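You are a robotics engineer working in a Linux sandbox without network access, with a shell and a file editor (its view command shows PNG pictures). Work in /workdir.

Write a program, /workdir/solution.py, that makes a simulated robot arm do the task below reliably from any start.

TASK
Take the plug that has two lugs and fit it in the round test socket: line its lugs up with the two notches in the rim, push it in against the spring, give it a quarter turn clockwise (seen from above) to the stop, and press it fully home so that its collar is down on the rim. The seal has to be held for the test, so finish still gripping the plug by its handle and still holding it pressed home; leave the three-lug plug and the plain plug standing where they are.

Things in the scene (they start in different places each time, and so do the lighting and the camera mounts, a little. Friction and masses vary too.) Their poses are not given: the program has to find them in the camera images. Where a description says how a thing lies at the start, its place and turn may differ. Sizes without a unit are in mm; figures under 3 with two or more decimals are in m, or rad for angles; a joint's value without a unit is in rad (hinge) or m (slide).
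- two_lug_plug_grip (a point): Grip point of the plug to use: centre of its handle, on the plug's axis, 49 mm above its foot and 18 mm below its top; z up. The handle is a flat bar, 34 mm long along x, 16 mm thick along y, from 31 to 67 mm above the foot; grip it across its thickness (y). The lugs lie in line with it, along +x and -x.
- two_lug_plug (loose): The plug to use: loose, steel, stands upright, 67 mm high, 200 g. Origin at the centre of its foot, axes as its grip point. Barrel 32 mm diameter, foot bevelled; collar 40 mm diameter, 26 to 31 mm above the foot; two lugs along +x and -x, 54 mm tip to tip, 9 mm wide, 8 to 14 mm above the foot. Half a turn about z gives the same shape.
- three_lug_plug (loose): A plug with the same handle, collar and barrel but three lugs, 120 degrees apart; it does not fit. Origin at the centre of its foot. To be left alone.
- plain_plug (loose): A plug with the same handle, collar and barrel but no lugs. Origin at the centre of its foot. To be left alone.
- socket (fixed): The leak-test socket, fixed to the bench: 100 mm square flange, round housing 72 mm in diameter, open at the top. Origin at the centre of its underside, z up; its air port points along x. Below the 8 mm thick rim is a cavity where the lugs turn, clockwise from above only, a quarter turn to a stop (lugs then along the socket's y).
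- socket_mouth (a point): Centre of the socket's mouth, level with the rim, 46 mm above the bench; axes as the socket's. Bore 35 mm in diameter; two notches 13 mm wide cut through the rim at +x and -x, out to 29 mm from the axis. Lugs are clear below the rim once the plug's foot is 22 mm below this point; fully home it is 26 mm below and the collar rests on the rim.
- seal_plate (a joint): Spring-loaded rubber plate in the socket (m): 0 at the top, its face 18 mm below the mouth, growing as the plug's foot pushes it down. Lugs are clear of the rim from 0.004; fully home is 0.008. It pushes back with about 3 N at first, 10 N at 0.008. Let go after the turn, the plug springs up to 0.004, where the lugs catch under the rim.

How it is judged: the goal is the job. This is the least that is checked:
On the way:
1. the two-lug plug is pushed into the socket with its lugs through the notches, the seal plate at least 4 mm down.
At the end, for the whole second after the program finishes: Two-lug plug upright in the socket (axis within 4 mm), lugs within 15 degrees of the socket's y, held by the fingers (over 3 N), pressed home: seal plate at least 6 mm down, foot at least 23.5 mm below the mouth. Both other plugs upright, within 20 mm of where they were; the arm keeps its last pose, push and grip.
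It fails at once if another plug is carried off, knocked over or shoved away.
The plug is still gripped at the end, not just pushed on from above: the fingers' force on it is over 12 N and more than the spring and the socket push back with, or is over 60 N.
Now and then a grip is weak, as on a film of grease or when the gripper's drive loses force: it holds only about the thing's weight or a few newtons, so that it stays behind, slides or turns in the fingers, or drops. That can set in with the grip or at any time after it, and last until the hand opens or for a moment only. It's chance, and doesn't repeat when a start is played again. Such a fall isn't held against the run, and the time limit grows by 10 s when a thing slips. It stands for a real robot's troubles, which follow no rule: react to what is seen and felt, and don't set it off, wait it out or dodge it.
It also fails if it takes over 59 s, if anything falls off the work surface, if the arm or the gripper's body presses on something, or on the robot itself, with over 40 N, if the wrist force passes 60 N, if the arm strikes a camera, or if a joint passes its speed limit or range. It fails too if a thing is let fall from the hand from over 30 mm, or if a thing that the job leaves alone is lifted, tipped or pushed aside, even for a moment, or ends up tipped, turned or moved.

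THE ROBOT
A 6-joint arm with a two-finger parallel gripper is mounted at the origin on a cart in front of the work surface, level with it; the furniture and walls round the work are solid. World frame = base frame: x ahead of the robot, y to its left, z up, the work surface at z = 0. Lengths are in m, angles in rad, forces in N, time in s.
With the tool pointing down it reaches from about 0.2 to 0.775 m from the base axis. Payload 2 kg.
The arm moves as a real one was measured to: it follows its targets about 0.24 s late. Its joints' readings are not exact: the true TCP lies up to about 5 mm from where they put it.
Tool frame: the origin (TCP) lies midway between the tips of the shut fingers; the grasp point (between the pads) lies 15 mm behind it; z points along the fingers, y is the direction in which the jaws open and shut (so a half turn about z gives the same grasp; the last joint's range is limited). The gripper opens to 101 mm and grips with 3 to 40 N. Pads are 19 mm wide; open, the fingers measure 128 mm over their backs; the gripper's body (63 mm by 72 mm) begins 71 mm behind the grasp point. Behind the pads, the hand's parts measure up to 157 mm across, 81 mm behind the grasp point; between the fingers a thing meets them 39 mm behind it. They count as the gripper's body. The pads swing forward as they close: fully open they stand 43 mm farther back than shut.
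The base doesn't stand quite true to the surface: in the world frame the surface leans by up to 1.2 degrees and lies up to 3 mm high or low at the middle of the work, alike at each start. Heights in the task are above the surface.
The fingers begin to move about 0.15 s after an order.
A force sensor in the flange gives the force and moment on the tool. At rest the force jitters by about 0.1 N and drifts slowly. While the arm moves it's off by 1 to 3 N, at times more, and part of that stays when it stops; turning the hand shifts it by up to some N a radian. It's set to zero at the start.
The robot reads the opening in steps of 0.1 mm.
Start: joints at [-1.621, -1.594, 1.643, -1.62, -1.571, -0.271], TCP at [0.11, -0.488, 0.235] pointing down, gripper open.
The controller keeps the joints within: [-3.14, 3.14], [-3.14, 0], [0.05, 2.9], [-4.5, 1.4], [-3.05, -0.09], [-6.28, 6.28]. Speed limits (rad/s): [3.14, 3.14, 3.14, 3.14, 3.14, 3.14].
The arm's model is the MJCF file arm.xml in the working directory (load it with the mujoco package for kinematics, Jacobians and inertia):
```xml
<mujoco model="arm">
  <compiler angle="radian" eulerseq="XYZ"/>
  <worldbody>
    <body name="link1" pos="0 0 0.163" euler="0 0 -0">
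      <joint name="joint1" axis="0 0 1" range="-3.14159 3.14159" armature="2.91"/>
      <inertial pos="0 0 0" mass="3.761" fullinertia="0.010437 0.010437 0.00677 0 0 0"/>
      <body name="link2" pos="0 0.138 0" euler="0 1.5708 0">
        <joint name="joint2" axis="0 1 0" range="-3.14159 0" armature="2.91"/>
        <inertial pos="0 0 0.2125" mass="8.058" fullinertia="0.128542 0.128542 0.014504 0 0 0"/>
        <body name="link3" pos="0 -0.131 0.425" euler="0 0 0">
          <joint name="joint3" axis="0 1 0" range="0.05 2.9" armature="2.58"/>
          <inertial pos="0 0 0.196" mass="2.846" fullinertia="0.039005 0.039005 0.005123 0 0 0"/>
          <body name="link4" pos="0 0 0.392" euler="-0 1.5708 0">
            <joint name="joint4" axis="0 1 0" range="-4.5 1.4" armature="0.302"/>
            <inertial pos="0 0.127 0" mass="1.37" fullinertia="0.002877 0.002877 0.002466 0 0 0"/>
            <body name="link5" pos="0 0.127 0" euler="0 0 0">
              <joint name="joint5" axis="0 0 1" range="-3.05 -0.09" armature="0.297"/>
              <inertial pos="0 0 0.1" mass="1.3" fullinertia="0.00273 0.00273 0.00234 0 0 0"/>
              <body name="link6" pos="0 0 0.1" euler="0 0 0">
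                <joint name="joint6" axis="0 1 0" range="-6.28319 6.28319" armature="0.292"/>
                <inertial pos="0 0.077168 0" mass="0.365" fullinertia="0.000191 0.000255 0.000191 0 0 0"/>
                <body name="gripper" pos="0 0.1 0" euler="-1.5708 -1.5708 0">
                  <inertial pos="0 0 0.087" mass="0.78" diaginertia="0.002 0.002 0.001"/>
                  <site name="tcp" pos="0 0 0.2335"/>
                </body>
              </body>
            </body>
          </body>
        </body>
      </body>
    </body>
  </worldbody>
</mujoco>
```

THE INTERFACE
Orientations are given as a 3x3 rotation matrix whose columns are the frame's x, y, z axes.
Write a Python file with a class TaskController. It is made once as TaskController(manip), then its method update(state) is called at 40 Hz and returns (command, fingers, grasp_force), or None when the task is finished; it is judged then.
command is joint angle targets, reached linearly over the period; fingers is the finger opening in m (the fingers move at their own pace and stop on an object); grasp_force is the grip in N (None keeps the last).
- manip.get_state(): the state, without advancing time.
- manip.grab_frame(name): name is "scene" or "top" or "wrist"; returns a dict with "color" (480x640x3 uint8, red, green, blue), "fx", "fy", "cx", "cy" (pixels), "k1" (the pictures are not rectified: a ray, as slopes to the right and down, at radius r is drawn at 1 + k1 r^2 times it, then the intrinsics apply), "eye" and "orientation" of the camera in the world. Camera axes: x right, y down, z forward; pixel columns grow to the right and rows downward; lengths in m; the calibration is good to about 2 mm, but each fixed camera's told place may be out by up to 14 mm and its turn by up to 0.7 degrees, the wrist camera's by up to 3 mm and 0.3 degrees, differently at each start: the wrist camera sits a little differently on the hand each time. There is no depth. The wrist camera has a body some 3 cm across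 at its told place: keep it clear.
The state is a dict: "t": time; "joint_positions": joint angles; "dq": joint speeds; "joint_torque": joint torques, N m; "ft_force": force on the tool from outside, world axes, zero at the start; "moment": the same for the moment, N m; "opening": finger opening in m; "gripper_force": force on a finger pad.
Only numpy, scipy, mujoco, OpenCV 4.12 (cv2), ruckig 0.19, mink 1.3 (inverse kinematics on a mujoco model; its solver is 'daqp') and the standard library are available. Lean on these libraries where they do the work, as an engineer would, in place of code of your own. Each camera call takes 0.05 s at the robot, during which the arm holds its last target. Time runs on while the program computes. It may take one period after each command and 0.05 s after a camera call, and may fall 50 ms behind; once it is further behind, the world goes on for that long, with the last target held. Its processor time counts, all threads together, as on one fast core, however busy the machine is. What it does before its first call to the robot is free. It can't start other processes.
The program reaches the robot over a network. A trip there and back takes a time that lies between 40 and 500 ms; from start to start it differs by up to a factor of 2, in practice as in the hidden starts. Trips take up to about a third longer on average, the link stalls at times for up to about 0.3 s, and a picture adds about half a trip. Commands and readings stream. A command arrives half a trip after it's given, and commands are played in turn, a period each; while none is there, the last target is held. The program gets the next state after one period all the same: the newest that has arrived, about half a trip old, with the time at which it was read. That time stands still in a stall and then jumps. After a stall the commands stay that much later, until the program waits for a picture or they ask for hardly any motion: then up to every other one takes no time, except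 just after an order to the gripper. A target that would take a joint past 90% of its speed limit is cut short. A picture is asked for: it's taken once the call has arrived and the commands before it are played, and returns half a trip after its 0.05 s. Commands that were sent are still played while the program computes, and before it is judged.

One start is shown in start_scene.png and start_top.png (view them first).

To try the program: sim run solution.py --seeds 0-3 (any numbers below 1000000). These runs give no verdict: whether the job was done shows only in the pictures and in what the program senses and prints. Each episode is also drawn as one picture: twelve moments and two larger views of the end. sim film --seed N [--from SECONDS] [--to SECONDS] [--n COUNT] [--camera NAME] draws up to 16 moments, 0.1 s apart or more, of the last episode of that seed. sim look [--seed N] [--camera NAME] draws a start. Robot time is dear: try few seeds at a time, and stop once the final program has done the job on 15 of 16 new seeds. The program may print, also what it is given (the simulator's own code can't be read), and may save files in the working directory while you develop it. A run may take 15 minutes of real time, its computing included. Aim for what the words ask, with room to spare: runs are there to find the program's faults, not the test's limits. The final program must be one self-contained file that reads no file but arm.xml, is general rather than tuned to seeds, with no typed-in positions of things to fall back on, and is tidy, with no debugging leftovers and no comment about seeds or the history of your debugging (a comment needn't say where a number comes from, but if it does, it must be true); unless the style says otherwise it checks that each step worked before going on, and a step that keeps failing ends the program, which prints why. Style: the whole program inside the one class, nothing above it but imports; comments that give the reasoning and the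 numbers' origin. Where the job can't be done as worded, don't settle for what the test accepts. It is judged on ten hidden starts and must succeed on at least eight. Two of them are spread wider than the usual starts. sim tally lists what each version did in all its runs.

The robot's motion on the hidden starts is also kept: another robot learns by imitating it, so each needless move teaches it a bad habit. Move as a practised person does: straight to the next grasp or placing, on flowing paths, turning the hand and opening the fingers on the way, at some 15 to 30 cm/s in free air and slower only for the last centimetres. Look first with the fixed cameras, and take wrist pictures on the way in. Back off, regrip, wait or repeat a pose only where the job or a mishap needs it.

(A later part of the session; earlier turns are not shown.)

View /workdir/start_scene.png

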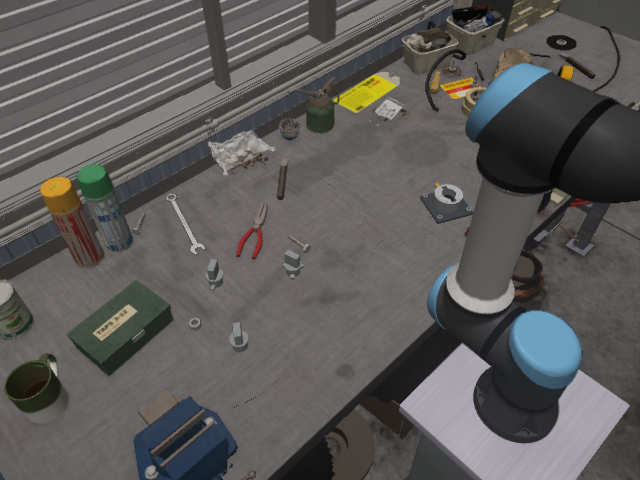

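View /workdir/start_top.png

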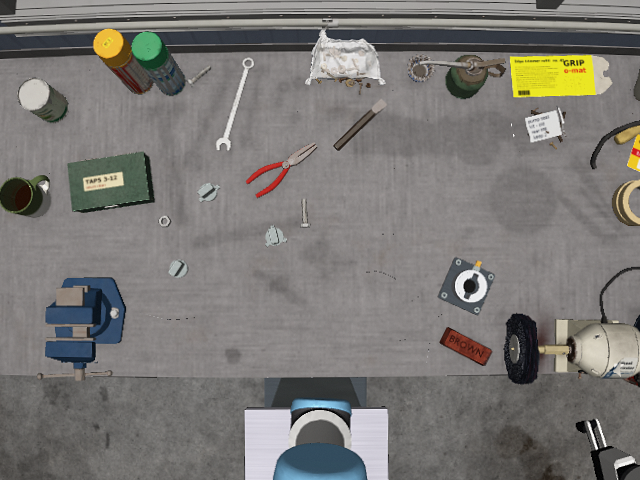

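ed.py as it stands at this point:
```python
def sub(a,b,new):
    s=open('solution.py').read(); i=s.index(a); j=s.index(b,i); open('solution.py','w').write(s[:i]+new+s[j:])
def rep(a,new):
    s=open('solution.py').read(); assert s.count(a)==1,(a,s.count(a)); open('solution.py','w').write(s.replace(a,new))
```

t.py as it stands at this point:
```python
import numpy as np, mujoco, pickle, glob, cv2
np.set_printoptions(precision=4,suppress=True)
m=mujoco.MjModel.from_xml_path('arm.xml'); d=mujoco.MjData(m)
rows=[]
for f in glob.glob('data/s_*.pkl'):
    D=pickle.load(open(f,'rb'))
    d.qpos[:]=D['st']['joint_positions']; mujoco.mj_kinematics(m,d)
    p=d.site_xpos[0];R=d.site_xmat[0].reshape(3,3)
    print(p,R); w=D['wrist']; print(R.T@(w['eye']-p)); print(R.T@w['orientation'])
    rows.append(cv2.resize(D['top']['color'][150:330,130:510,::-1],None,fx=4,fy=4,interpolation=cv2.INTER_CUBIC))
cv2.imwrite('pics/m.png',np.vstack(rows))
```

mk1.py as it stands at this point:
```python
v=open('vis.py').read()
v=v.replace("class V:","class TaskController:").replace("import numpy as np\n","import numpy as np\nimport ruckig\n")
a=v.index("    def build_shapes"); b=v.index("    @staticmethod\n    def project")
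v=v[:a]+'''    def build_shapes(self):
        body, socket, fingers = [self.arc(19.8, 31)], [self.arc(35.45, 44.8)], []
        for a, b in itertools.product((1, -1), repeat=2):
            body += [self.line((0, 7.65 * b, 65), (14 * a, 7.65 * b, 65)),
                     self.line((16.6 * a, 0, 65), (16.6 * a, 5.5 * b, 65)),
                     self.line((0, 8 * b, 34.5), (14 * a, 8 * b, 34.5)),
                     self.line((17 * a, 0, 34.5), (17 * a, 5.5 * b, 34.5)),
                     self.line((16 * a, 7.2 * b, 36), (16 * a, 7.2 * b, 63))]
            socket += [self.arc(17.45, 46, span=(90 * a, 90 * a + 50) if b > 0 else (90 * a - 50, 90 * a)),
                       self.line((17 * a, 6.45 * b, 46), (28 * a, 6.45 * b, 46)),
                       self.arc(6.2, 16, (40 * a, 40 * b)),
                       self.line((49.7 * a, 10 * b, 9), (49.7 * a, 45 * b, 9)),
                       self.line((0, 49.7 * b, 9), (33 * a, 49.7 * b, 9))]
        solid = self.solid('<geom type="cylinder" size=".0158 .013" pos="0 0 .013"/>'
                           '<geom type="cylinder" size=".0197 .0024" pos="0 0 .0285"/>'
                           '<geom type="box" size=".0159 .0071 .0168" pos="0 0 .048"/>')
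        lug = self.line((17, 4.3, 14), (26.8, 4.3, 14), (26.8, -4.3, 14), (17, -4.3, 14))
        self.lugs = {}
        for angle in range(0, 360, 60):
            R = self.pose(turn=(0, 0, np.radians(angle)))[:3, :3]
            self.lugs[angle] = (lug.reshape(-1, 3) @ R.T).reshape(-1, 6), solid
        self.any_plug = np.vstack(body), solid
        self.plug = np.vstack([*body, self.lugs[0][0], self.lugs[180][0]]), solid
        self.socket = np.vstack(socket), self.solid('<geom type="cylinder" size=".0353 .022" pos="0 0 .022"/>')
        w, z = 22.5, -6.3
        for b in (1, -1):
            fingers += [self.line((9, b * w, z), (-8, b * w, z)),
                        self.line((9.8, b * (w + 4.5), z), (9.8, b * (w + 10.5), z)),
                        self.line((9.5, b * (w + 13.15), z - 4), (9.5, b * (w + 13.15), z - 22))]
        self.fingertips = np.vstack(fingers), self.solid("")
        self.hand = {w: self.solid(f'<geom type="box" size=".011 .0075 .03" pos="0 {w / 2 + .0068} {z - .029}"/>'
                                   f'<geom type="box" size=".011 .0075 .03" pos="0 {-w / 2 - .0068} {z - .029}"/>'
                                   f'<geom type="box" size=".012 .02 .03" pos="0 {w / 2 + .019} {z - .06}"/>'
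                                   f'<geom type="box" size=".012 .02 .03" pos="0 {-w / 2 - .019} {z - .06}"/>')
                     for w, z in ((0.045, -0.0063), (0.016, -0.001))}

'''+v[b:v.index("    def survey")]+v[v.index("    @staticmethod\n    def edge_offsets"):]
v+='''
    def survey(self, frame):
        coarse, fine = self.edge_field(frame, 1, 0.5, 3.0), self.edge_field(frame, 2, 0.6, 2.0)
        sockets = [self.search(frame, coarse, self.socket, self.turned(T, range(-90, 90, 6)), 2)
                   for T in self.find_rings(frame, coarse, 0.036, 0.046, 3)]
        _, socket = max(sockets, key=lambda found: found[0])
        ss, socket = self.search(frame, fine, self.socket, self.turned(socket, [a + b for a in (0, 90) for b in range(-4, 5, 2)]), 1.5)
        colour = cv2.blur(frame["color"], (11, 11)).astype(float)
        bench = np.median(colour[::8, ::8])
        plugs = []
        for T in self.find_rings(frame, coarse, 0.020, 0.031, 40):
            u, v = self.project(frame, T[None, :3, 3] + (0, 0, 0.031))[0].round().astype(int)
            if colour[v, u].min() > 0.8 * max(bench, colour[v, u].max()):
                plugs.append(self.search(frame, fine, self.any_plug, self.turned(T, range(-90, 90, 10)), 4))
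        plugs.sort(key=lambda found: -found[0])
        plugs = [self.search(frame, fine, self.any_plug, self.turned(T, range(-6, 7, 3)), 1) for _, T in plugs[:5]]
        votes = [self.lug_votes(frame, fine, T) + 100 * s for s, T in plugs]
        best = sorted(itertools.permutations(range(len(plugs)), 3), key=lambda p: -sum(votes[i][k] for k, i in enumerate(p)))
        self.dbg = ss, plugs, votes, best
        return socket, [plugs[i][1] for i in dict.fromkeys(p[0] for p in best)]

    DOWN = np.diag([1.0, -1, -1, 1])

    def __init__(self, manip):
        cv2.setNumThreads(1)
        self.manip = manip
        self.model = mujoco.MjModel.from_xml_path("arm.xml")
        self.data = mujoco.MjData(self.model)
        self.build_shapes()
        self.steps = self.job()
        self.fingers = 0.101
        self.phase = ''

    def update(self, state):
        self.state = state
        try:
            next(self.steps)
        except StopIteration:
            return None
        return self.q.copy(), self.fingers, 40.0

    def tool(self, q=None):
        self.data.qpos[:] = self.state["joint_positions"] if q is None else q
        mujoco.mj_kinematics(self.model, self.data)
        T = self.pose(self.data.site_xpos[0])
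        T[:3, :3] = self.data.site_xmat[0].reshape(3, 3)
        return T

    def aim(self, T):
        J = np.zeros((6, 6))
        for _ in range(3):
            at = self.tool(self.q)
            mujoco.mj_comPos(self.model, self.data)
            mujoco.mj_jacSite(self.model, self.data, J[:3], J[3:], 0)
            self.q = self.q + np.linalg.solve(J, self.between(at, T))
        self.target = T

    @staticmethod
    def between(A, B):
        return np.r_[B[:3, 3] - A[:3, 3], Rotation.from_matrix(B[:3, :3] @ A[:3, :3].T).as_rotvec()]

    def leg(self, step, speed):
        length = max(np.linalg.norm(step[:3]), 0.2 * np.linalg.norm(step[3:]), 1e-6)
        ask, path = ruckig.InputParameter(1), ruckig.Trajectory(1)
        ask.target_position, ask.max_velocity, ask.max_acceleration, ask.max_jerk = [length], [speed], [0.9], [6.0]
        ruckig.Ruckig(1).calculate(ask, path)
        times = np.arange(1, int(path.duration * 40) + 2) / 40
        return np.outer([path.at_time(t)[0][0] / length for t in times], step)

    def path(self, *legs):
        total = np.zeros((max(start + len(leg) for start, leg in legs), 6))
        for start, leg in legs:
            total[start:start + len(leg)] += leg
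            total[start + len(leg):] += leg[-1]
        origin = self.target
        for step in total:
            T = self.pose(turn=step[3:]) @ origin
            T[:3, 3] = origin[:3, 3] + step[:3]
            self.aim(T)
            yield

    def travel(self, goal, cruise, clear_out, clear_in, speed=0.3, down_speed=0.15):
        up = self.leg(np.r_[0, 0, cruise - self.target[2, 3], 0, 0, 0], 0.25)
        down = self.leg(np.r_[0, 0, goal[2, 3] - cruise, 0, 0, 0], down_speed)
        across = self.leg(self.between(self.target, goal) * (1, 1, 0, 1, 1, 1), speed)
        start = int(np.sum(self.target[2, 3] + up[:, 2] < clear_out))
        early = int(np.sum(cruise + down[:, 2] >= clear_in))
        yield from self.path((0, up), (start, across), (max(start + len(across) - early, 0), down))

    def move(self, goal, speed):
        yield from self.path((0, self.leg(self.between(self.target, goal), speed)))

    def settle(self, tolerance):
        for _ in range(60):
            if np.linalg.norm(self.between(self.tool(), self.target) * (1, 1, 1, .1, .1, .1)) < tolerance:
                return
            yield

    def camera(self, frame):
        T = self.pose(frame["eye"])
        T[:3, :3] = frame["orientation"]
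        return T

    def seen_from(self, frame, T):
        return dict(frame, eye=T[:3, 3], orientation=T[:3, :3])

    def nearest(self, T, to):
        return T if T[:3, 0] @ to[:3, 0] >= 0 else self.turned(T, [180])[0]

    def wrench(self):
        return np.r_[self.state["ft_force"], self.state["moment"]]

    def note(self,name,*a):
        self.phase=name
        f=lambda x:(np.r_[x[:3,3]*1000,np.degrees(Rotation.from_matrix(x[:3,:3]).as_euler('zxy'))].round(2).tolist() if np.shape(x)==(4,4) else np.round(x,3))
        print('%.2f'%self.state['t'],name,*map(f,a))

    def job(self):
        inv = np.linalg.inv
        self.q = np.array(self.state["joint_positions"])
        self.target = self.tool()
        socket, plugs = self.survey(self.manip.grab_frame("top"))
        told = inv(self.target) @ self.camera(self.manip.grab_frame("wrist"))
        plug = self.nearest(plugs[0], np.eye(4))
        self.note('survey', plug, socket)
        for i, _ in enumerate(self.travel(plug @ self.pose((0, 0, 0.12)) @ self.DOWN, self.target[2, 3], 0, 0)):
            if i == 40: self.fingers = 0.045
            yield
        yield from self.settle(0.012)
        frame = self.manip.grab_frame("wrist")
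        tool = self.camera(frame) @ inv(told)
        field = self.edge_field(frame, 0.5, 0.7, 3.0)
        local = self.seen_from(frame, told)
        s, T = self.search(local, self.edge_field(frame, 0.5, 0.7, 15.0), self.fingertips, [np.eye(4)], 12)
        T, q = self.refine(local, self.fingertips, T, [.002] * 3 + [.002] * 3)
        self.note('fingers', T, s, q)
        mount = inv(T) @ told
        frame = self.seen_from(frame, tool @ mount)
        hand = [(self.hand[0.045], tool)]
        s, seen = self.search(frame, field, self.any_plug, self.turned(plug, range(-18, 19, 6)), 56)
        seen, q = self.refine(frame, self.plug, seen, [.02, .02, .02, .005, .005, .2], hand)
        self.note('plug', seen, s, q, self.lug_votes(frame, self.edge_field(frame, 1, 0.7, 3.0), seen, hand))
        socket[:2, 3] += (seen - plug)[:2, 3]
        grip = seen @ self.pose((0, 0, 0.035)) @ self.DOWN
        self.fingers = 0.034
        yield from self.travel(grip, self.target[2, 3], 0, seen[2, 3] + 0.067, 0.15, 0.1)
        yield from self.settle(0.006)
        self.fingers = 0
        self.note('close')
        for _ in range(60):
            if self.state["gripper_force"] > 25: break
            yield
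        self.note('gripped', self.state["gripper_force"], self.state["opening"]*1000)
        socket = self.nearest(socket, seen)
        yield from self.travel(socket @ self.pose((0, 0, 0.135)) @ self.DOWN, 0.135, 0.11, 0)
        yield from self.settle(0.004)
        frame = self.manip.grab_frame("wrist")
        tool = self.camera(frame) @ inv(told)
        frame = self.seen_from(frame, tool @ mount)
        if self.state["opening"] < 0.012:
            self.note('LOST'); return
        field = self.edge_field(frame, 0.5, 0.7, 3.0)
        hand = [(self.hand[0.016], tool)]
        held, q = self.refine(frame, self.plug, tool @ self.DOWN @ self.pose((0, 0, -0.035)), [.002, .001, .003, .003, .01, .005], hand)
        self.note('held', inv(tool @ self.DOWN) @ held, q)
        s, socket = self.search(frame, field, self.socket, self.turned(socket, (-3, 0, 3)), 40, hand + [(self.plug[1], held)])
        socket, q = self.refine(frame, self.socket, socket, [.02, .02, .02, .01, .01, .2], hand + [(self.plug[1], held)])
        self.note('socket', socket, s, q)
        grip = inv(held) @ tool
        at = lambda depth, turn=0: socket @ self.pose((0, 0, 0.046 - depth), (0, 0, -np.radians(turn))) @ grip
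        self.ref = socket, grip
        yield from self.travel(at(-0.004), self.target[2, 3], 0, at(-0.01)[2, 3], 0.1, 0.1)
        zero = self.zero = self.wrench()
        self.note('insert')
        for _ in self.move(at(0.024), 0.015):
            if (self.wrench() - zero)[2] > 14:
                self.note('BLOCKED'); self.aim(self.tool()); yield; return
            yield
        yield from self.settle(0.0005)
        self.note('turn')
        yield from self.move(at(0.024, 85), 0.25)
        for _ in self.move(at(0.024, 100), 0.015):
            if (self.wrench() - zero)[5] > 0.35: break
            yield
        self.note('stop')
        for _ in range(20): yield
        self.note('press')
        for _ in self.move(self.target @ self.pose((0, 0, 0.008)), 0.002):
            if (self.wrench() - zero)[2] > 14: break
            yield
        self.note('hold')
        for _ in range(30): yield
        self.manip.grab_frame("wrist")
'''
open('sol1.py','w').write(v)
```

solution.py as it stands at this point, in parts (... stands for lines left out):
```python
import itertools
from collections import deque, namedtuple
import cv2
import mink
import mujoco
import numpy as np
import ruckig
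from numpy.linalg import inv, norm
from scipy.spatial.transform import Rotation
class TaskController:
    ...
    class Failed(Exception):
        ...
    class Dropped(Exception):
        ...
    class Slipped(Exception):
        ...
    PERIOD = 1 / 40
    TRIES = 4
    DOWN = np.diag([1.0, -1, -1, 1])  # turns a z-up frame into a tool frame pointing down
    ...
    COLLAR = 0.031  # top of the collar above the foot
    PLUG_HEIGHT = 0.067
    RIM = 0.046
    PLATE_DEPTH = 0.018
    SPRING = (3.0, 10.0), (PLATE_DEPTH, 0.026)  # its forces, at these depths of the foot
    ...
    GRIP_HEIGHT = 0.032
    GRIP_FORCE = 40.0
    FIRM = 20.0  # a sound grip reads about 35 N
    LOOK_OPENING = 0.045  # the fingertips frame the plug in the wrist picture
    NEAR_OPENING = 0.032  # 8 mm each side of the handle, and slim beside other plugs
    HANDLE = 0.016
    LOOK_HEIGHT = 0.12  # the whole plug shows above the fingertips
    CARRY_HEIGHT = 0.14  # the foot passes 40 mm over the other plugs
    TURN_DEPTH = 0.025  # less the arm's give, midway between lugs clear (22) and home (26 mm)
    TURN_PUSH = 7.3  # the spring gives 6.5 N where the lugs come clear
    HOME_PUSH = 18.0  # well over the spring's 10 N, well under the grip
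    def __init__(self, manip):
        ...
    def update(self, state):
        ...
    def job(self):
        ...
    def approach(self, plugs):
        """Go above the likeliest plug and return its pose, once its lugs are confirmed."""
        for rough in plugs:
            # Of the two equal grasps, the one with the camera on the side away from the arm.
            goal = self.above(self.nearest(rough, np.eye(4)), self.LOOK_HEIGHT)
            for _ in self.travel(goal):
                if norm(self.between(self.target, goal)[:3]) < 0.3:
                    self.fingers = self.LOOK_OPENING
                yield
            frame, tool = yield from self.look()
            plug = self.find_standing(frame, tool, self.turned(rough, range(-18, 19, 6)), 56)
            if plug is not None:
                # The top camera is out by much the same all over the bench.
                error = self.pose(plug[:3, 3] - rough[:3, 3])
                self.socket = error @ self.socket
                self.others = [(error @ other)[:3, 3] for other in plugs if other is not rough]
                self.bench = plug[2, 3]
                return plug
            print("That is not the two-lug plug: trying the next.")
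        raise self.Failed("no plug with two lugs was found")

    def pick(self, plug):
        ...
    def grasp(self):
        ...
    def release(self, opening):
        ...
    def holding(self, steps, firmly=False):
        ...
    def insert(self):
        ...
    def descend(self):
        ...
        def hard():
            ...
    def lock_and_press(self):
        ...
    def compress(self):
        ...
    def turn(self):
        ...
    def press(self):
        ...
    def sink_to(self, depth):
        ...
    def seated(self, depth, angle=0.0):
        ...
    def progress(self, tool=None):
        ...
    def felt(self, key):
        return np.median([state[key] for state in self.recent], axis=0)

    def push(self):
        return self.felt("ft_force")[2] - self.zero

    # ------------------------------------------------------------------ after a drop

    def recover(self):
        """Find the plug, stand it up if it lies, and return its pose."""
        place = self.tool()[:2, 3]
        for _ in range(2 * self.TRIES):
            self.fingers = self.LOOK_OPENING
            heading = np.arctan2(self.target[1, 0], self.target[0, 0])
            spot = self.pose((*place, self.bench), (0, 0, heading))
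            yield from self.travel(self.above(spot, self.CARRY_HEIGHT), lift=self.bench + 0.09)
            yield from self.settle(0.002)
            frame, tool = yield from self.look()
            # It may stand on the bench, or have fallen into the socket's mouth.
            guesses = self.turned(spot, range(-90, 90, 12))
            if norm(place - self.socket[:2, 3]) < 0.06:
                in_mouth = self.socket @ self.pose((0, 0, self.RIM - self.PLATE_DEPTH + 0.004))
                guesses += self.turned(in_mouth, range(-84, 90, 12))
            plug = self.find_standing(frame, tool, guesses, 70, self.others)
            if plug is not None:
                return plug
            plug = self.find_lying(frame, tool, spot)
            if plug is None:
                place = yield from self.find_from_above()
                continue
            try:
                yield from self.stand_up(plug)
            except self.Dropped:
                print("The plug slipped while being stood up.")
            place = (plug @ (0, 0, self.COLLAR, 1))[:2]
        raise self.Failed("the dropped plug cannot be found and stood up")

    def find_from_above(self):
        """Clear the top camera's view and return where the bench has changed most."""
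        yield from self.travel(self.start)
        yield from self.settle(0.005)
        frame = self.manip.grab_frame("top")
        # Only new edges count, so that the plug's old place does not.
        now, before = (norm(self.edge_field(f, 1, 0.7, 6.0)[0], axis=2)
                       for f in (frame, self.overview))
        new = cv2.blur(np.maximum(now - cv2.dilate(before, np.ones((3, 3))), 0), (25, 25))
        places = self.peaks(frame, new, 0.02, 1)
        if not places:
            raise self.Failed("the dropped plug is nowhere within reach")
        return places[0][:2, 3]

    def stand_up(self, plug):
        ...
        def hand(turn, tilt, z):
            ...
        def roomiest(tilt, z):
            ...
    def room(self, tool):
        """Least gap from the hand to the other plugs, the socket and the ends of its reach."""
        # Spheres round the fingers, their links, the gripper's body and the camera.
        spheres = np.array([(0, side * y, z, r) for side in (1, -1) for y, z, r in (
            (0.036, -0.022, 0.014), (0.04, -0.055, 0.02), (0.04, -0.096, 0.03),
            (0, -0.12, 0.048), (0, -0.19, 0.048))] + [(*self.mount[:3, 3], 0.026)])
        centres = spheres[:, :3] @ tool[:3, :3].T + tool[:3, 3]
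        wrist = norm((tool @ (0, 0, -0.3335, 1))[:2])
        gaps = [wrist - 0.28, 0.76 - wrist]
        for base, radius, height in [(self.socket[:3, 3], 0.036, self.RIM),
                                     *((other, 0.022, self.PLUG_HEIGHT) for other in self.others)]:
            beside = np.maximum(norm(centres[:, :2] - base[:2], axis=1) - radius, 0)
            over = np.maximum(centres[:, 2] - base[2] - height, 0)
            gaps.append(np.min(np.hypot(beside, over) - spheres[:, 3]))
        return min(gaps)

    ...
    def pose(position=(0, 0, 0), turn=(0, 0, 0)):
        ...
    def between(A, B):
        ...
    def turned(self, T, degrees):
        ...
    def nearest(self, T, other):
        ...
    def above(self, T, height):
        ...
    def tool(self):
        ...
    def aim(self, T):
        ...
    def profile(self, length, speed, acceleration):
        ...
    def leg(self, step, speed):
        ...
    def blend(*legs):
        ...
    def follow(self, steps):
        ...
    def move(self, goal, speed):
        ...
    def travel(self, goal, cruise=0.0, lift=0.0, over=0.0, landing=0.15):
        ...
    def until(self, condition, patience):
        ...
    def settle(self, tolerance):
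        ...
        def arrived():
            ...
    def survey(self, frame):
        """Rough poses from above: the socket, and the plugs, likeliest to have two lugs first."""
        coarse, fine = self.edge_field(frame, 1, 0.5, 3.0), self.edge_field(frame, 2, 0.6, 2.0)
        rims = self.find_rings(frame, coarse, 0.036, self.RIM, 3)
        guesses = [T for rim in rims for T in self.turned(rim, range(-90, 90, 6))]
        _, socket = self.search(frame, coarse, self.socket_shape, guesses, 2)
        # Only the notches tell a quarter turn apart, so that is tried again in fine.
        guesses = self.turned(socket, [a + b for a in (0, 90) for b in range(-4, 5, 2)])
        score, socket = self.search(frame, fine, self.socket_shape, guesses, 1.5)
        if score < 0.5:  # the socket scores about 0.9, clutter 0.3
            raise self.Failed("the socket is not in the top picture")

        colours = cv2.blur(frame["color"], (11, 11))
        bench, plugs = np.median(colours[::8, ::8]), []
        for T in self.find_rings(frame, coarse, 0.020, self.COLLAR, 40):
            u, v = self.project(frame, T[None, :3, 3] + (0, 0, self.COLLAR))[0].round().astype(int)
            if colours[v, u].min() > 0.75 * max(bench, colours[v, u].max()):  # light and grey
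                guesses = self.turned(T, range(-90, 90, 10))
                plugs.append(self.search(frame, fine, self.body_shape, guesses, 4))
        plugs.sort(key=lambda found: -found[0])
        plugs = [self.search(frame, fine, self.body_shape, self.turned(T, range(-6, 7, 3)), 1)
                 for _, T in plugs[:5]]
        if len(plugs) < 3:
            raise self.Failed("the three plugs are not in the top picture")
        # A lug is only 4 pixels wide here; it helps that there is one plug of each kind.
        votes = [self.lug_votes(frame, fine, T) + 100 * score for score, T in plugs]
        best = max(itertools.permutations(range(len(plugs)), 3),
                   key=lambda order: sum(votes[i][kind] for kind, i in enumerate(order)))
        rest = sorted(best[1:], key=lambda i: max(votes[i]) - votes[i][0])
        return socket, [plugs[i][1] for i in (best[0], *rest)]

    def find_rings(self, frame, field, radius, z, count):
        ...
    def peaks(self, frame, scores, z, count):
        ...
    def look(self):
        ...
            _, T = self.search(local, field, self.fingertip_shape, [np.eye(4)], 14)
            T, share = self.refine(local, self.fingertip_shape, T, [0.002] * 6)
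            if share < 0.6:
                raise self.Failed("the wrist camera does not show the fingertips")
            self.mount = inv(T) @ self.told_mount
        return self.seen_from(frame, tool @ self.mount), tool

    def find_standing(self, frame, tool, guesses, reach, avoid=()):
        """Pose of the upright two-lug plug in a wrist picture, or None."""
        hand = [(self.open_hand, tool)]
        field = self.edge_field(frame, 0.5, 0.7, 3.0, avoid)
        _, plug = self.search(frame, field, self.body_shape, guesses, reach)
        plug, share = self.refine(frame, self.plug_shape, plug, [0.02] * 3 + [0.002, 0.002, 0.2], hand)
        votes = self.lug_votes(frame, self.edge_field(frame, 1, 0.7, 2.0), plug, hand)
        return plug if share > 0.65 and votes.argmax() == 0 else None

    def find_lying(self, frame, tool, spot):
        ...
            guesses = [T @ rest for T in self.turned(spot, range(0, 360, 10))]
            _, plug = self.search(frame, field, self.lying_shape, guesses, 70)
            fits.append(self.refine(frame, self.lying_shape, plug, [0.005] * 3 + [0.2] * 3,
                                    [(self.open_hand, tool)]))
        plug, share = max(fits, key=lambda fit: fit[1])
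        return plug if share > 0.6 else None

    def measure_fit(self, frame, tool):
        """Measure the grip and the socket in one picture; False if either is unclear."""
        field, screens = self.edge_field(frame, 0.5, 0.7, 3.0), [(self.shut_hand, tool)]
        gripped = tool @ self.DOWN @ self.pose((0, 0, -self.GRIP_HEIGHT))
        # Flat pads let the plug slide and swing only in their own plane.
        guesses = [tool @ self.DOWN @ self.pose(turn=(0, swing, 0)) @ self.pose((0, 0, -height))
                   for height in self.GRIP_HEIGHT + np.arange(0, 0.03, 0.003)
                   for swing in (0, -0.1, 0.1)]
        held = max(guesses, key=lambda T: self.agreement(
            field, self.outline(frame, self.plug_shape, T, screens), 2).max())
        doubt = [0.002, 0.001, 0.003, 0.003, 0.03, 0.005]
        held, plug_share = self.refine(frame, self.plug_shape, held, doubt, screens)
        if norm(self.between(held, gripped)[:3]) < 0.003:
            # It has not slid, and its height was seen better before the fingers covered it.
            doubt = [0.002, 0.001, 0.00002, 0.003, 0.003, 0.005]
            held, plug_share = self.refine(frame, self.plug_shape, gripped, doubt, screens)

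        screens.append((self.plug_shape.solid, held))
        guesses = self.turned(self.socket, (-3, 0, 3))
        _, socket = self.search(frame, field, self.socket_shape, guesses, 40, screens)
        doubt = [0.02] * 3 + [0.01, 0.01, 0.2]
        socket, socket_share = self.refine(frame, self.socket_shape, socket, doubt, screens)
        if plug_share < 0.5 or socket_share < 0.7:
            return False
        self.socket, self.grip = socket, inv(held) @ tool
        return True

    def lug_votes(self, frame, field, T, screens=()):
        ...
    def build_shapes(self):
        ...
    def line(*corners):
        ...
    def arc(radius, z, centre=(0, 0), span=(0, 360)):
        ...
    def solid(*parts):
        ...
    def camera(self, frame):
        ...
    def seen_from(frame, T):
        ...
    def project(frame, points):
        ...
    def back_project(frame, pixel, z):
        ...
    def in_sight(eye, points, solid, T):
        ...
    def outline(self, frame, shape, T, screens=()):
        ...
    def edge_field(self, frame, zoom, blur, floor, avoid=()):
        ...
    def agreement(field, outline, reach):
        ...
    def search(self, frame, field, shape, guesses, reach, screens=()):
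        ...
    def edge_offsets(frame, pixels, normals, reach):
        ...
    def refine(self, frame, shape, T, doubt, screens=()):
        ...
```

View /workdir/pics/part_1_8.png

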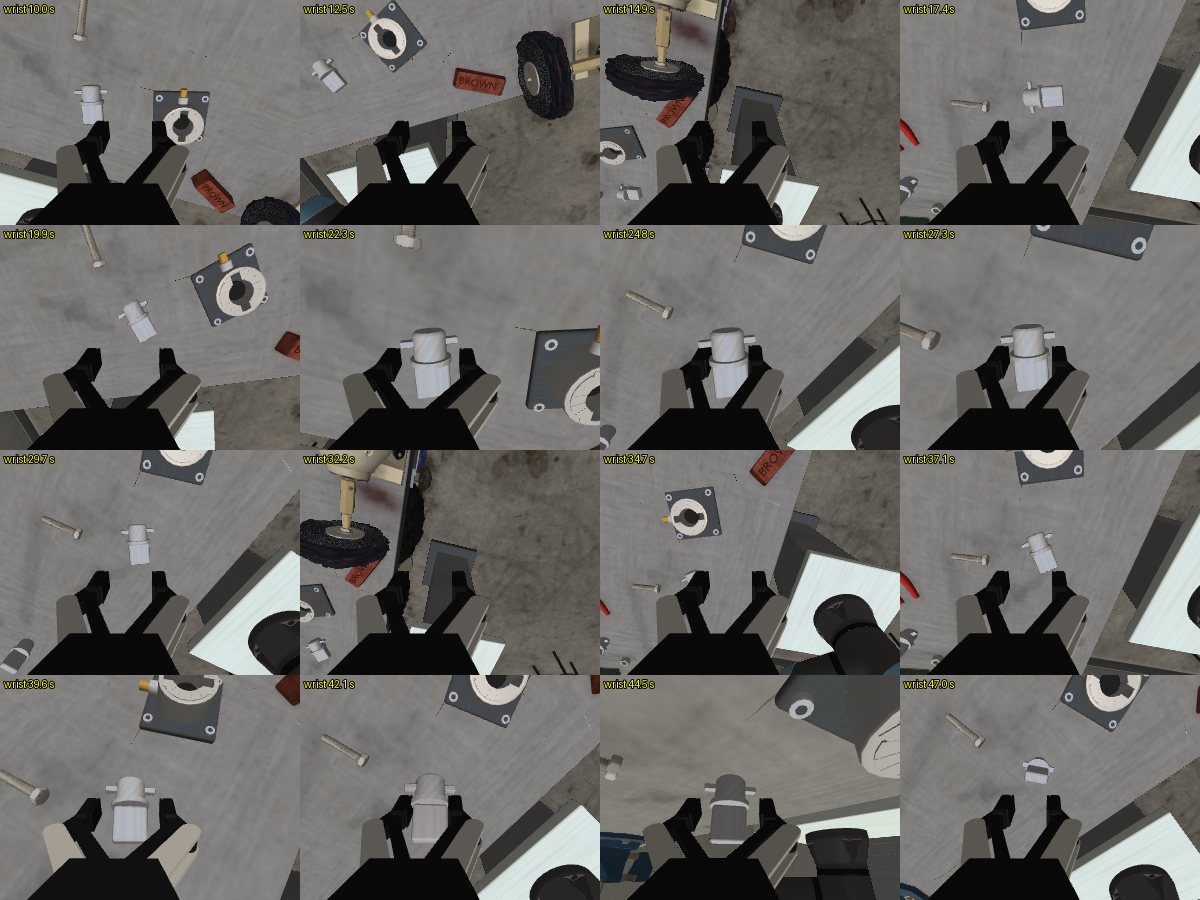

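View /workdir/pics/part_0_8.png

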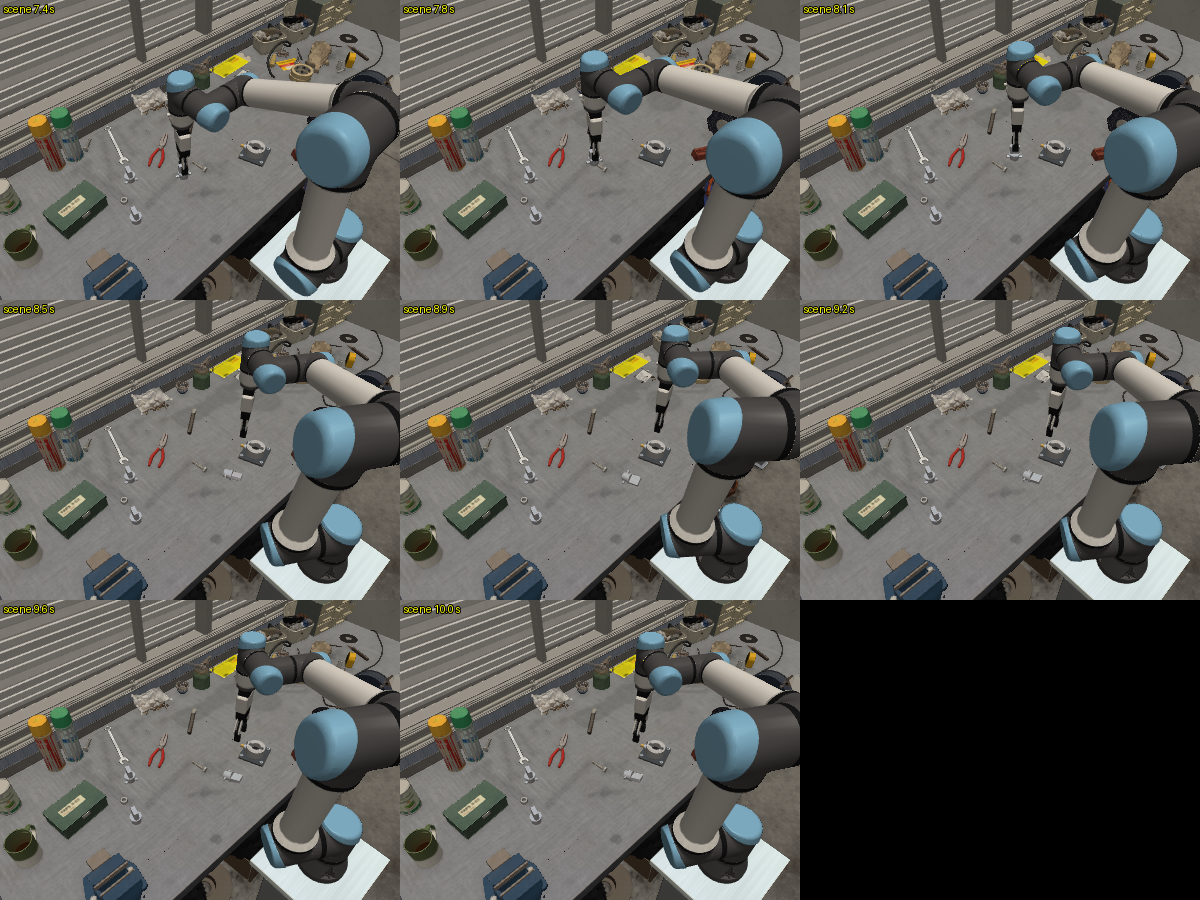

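```bash
cd /workdir; cat solution.py dbg_tail.py | sed "s/^FAULT=None/FAULT=('drop','insert',38)/" > dbg.py; cat >> dbg.py <<'E'
def _rec(s):
    p=s.tool()[:2,3]+(0,.05); s.fingers=.045
    for h in (1,-.2,-1.4):
        yield from s.travel(s.above(s.pose((*p,s.bench),(0,0,h))@s.pose((-.04,0,0)),.14)); yield from s.settle(.002); yield from s.look()
    pickle.dump((s.mount,s.told_mount,s.others,s.socket,s.bench,p,s._m.frames[-3:]),open('data/ly_%d.pkl'%(int(s._m.frames[0]['color'].sum())%100000),'wb'))
    raise s.Failed('probe done')
TaskController.recover=_rec
E
sim run dbg.py --seeds 9-10 | grep -v shape; python -c "
import cv2,numpy as np,pickle,glob
cv2.imwrite('pics/m.png',np.vstack([np.hstack([f['color'][...,::-1] for f in pickle.load(open(n,'rb'))[-1]]) for n in sorted(glob.glob('data/ly_*'))]))"
```

View /workdir/pics/m.png

```text
seed 9: ran (15.35 s, 0.41 s of it while the program computed)
  peaks (forces smoothed over 0.04 s; joint_speed as a share of its limit): {'wrist_N': 3.77, 'joint_speed': 0.5}
  printed:
      votes [ 8.7 -1.2  0. ]
    The plug is not in the fingers: looking for it.
    Giving up: probe done.
    approach@0.0 pick@4.9 grasp@6.5 insert@7.0
    data/r_13421.pkl
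seed 10: ran (16.33 s, 0.4 s of it while the program computed)
  peaks (forces smoothed over 0.04 s; joint_speed as a share of its limit): {'wrist_N': 5.88, 'joint_speed': 0.49}
  printed:
      votes [ 8.9 -2.4  0. ]
    The plug is not in the fingers: looking for it.
    Giving up: probe done.
    approach@0.0 pick@4.3 grasp@6.1 insert@6.7
    data/r_83573.pkl
seed 9 drawn, picture: /workdir/pics/film_15_9.png
seed 10 drawn, picture: /workdir/pics/film_15_10.png
2 run
```

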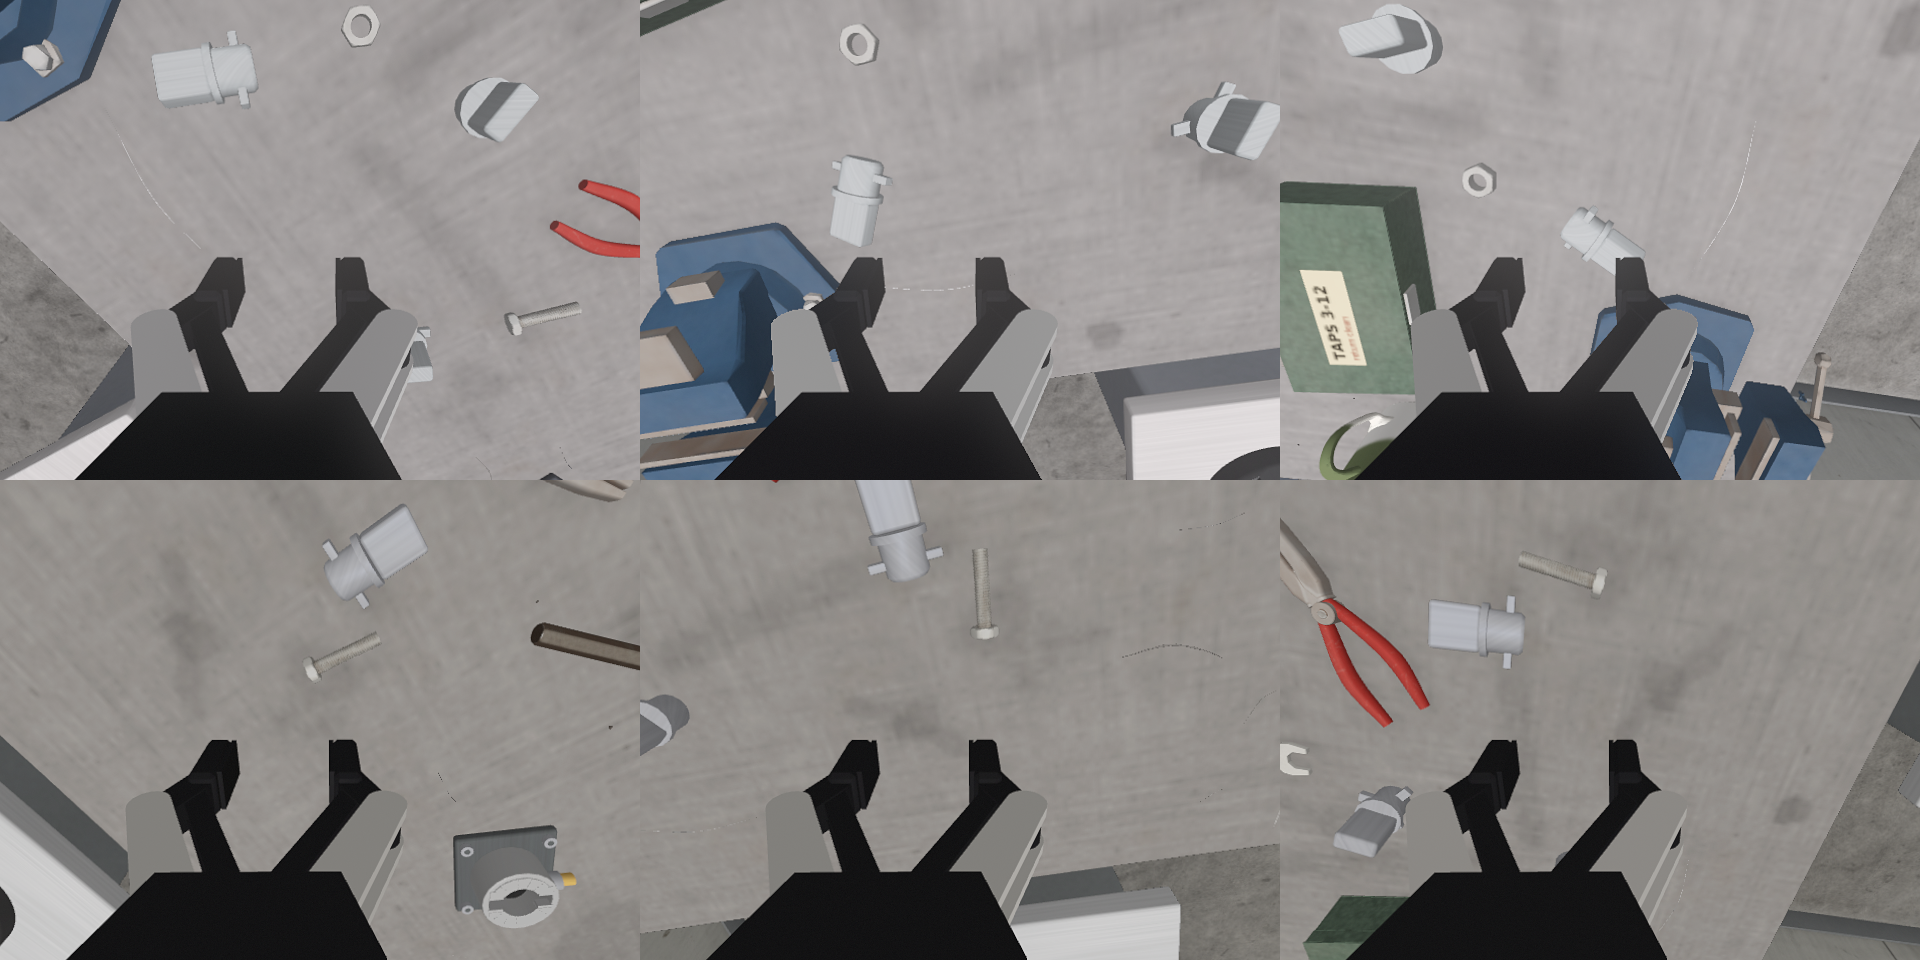

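```bash
cd /workdir; python - <<'E'
from ed import *
sub("    def recover(self)","    def find_from_above",'''    def recover(self):
        """Find the plug, stand it up if it lies, and return its pose."""
        place, self.clear_bench = self.tool()[:2, 3], self.map_clutter()
        for _ in range(2 * self.TRIES):
            self.fingers = self.LOOK_OPENING
            heading = np.arctan2(self.target[1, 0], self.target[0, 0])
            # The hand keeps a little behind the place, so that it hides less round it.
            spot = self.pose((*place, self.bench), (0, 0, heading)) @ self.pose((-0.02, 0, 0))
            yield from self.travel(self.above(spot, self.CARRY_HEIGHT), lift=self.bench + 0.09)
            yield from self.release(self.LOOK_OPENING)
            plug = self.find_dropped(*(yield from self.look()))
            if plug is None:
                place = yield from self.find_from_above()
                continue
            looked_at, place = place, (plug @ (0, 0, self.COLLAR, 1))[:2]
            if norm(place - looked_at) > 0.03:
                continue  # seen only from the side, and perhaps still rolling
            if plug[2, 2] > 0.9:
                return plug
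            try:
                yield from self.stand_up(plug)
            except self.Dropped:
                print("The plug slipped while being stood up.")
        raise self.Failed("the dropped plug cannot be found and stood up")

    def map_clutter(self):
        """Distance from bulky things on the bench, for each pixel of the first top picture."""
        colours = cv2.GaussianBlur(self.overview["color"], (0, 0), 1.5)
        bench = np.median(colours[::8, ::8], axis=(0, 1))
        things = (np.abs(colours / bench - 1).max(2) > 0.3).astype(np.uint8)
        pixel = self.overview["eye"][2] / self.overview["fx"]
        socket = self.project(self.overview, self.socket[None, :3, 3])[0]
        cv2.circle(things, socket.astype(int).tolist(), round(0.09 / pixel), 0, -1)
        # What is narrower than 50 mm is a plug or a hand tool lying flat.
        things = cv2.morphologyEx(things, cv2.MORPH_OPEN, np.ones([round(0.05 / pixel)] * 2))
        return pixel * cv2.distanceTransform(1 - things, cv2.DIST_L2, 5)

''')
sub('        """Least gap from','        for base, radius','''        """Least gap from the hand to the things round it and to the ends of its reach."""
        # Spheres round the fingers, their links, the gripper's body, the camera and the wrist.
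        sides = [(0.036, -0.022, 0.014), (0.04, -0.055, 0.02), (0.04, -0.096, 0.03)]
        spheres = np.array([(0, b * y, z, r) for y, z, r in sides for b in (1, -1)] + [
            (0, 0, -0.12, 0.048), (0, 0, -0.19, 0.048), (*self.mount[:3, 3], 0.026),
            (0, 0, -0.26, 0.05), (0, 0, -0.3335, 0.07)])
        centres = spheres[:, :3] @ tool[:3, :3].T + tool[:3, 3]
        wrist = norm(centres[-1, :2])
        # The clutter's height is not known: it is taken to be 0.2 m.
        pixels = self.project(self.overview, centres * (1, 1, 0)).clip(0, (639, 479)).astype(int)
        clutter = np.hypot(self.clear_bench[pixels[:, 1], pixels[:, 0]],
                           np.maximum(centres[:, 2] - 0.2, 0))
        gaps = [wrist - 0.28, 0.76 - wrist, np.min(clutter - spheres[:, 3])]
''')
sub("    def find_standing","    def measure_fit",'''    def find_standing(self, frame, tool, field, guesses, reach):
        """Pose of the upright two-lug plug in a wrist picture, or None."""
        hand, doubt = [(self.open_hand, tool)], [0.02] * 3 + [0.002, 0.002, 0.2]
        _, plug = self.search(frame, field, self.body_shape, guesses, reach)
        plug, share = self.refine(frame, self.plug_shape, plug, doubt, hand)
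        votes = self.lug_votes(frame, self.edge_field(frame, 1, 0.7, 2.0), plug, hand)
        return plug if share > 0.65 and votes.argmax() == 0 else None

    def find_dropped(self, frame, tool):
        """Pose of the two-lug plug anywhere in a wrist picture, standing or lying, or None."""
        field = edges, zoom = self.edge_field(frame, 0.5, 0.7, 3.0)
        # The hand's edges and those of the other plugs would mislead the search.
        hand = np.array([(x, b * y, z) for b in (1, -1) for x, y, z in (
            (0.012, 0.038, -0.005), (0.018, 0.058, -0.05), (0.03, 0.058, -0.13))])
        for points in [hand @ tool[:3, :3].T + tool[:3, 3],
                       *(self.plug_shape.edges[:, :3] + foot for foot in self.others
                         if norm(foot - tool[:3, 3]) < 0.3)]:
            hull = cv2.convexHull((zoom * self.project(frame, points)).astype(np.int32))
            cv2.fillConvexPoly(edges, hull, 0)
        busy = cv2.resize(norm(edges, axis=2), frame["color"].shape[1::-1]) * self.steely(frame)
        places = [self.pose((0, 0, self.bench)) @ T
                  for T in self.peaks(frame, cv2.GaussianBlur(busy, (0, 0), 20), 0.025, 6)]

        # It may stand on the bench, or have fallen into the socket's mouth.
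        in_mouth = self.socket @ self.pose((0, 0, self.RIM - self.PLATE_DEPTH + 0.004))
        guesses = [T for place in (*places, in_mouth) for T in self.turned(place, range(-84, 90, 12))]
        plug = self.find_standing(frame, tool, field, guesses, 24)
        if plug is not None:
            return plug
        # Toppled, it rests on its collar and on either the end of its flat handle (dipped
        # 18 degrees) or a lug (rolled 37 degrees); both angles follow from its sizes.
        fits = []
        for dip, roll in ((18, 0), (0, 37), (0, -37)):
            rest = (self.pose((0, 0, 0.02), (0, np.radians(90 + dip), 0))
                    @ self.pose((0, 0, -self.COLLAR), (0, 0, np.radians(90 + roll))))
            guesses = [T @ rest for place in places for T in self.turned(place, range(0, 360, 10))]
            _, plug = self.search(frame, field, self.lying_shape, guesses, 24)
            fits.append(self.refine(frame, self.lying_shape, plug, [0.001] * 3 + [0.03] * 3,
                                    [(self.open_hand, tool)]))
        plug, share = max(fits, key=lambda fit: fit[1])
        return plug if share > 0.55 else None

    @staticmethod
    def steely(frame):
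        """Where a picture is grey, and about as light as the bench or lighter."""
        red, green, blue = cv2.split(cv2.blur(frame["color"], (11, 11)))
        lightest = np.maximum(cv2.max(cv2.max(red, green), blue), np.median(green[::8, ::8]))
        return cv2.min(cv2.min(red, green), blue) > 0.75 * lightest

''')
rep('''        colours = cv2.blur(frame["color"], (11, 11))
        bench, plugs = np.median(colours[::8, ::8]), []
''','''        steely, plugs = self.steely(frame), []
''')
rep("if colours[v, u].min() > 0.75 * max(bench, colours[v, u].max()):  # light and grey","if steely[v, u]:")
rep("            plug = self.find_standing(frame, tool, self.turned(rough, range(-18, 19, 6)), 56)\n","""            field = self.edge_field(frame, 0.5, 0.7, 3.0)
            plug = self.find_standing(frame, tool, field, self.turned(rough, range(-18, 19, 6)), 56)
""")
E
cat > t_ly.py <<'E'
from solution import *
import pickle,glob,time
np.set_printoptions(precision=3,suppress=True,linewidth=200)
c=TaskController(None); tiles=[]
R=c.refine
def r(*a):
    T,q=R(*a); print('    ',(T@(0,0,.031,1))[:3],T[:3,2],T[2,0].round(2),round(q,2)); return T,q
c.refine=r
for n in sorted(glob.glob('data/ly_*')):
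    c.mount,c.told_mount,c.others,c.socket,c.bench,p,fr=pickle.load(open(n,'rb'))
    c.overview=pickle.load(open(n.replace('ly_','r_'),'rb'))[0][0]; c.clear_bench=c.map_clutter()
    for f in fr:
        tool=c.camera(f)@inv(c.told_mount); f=c.seen_from(f,tool@c.mount); t=time.process_time()
        T=c.find_dropped(f,tool); print(time.process_time()-t, T is not None)
        im=np.zeros((480,480,3),'uint8')
        if T is not None:
            px=c.outline(f,c.lying_shape,T)[1]; o=np.maximum(px.mean(0).astype(int)-80,0)
            im=cv2.resize(f['color'][o[1]:o[1]+160,o[0]:o[0]+160,::-1],None,fx=3,fy=3,interpolation=cv2.INTER_CUBIC)
            for u in px: cv2.circle(im,tuple(((u-o+.5)*3-.5).round().astype(int).tolist()),1,(0,0,255))
        tiles.append(im)
    im=c.overview['color'][...,::-1].copy(); im[c.clear_bench==0,2]=255; tiles.append(cv2.resize(im,(480,480)))
cv2.imwrite('pics/m.png',np.vstack([np.hstack(tiles[i:i+4]) for i in range(0,len(tiles),4)]))
E
python t_ly.py
```

View /workdir/pics/m.png

```text
     [0.479 0.359 0.038] [-0.002 -0.     1.   ] 0.0 0.31
     [0.456 0.376 0.024] [-0.825  0.507 -0.249] 0.05 0.29
     [0.458 0.374 0.023] [-0.91   0.395  0.13 ] 0.54 0.71
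     [0.462 0.378 0.025] [-0.881  0.462  0.106] -0.56 0.46
0.9488524209999998 True
     [0.47  0.361 0.028] [ 0. -0.  1.] -0.0 0.28
     [0.449 0.365 0.023] [-0.299 -0.904 -0.307] 0.0 0.28
     [0.46  0.371 0.026] [-0.891  0.439  0.112] 0.58 0.58
     [0.461 0.372 0.027] [-0.894  0.436  0.103] -0.46 0.5
1.0769004290000002 True
     [0.23  0.463 0.028] [ 0.    -0.001  1.   ] -0.0 0.44
     [0.2   0.47  0.021] [-0.342  0.867 -0.362] -0.01 0.36
     [0.227 0.487 0.02 ] [-0.996  0.04  -0.082] 0.59 0.4
     [0.201 0.468 0.022] [ 0.657 -0.754 -0.   ] -0.57 0.39
1.0343988259999994 False
     [0.581 0.051 0.026] [-0.001  0.     1.   ] -0.0 0.46
     [0.575 0.051 0.026] [ 0.979  0.015 -0.202] -0.02 0.57
     [0.575 0.052 0.024] [0.998 0.009 0.063] 0.55 0.63
     [0.576 0.052 0.019] [ 0.997  0.    -0.082] -0.52 0.54
0.9556813630000001 True
     [0.555 0.043 0.041] [-0.  0.  1.] 0.0 0.3
     [0.576 0.051 0.024] [ 0.971  0.056 -0.232] 0.08 0.55
     [0.578 0.054 0.022] [0.983 0.181 0.019] 0.57 0.44
     [0.579 0.052 0.025] [0.994 0.021 0.107] -0.63 0.35
1.0660515090000002 False
     [0.552 0.043 0.025] [ 0. -0.  1.] -0.0 0.2
     [0.576 0.038 0.024] [ 0.058 -0.955 -0.292] 0.08 0.21
     [0.575 0.052 0.024] [0.991 0.045 0.125] 0.38 0.78
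     [0.537 0.007 0.023] [0.169 0.985 0.029] -0.58 0.25
1.1069371710000002 True
```

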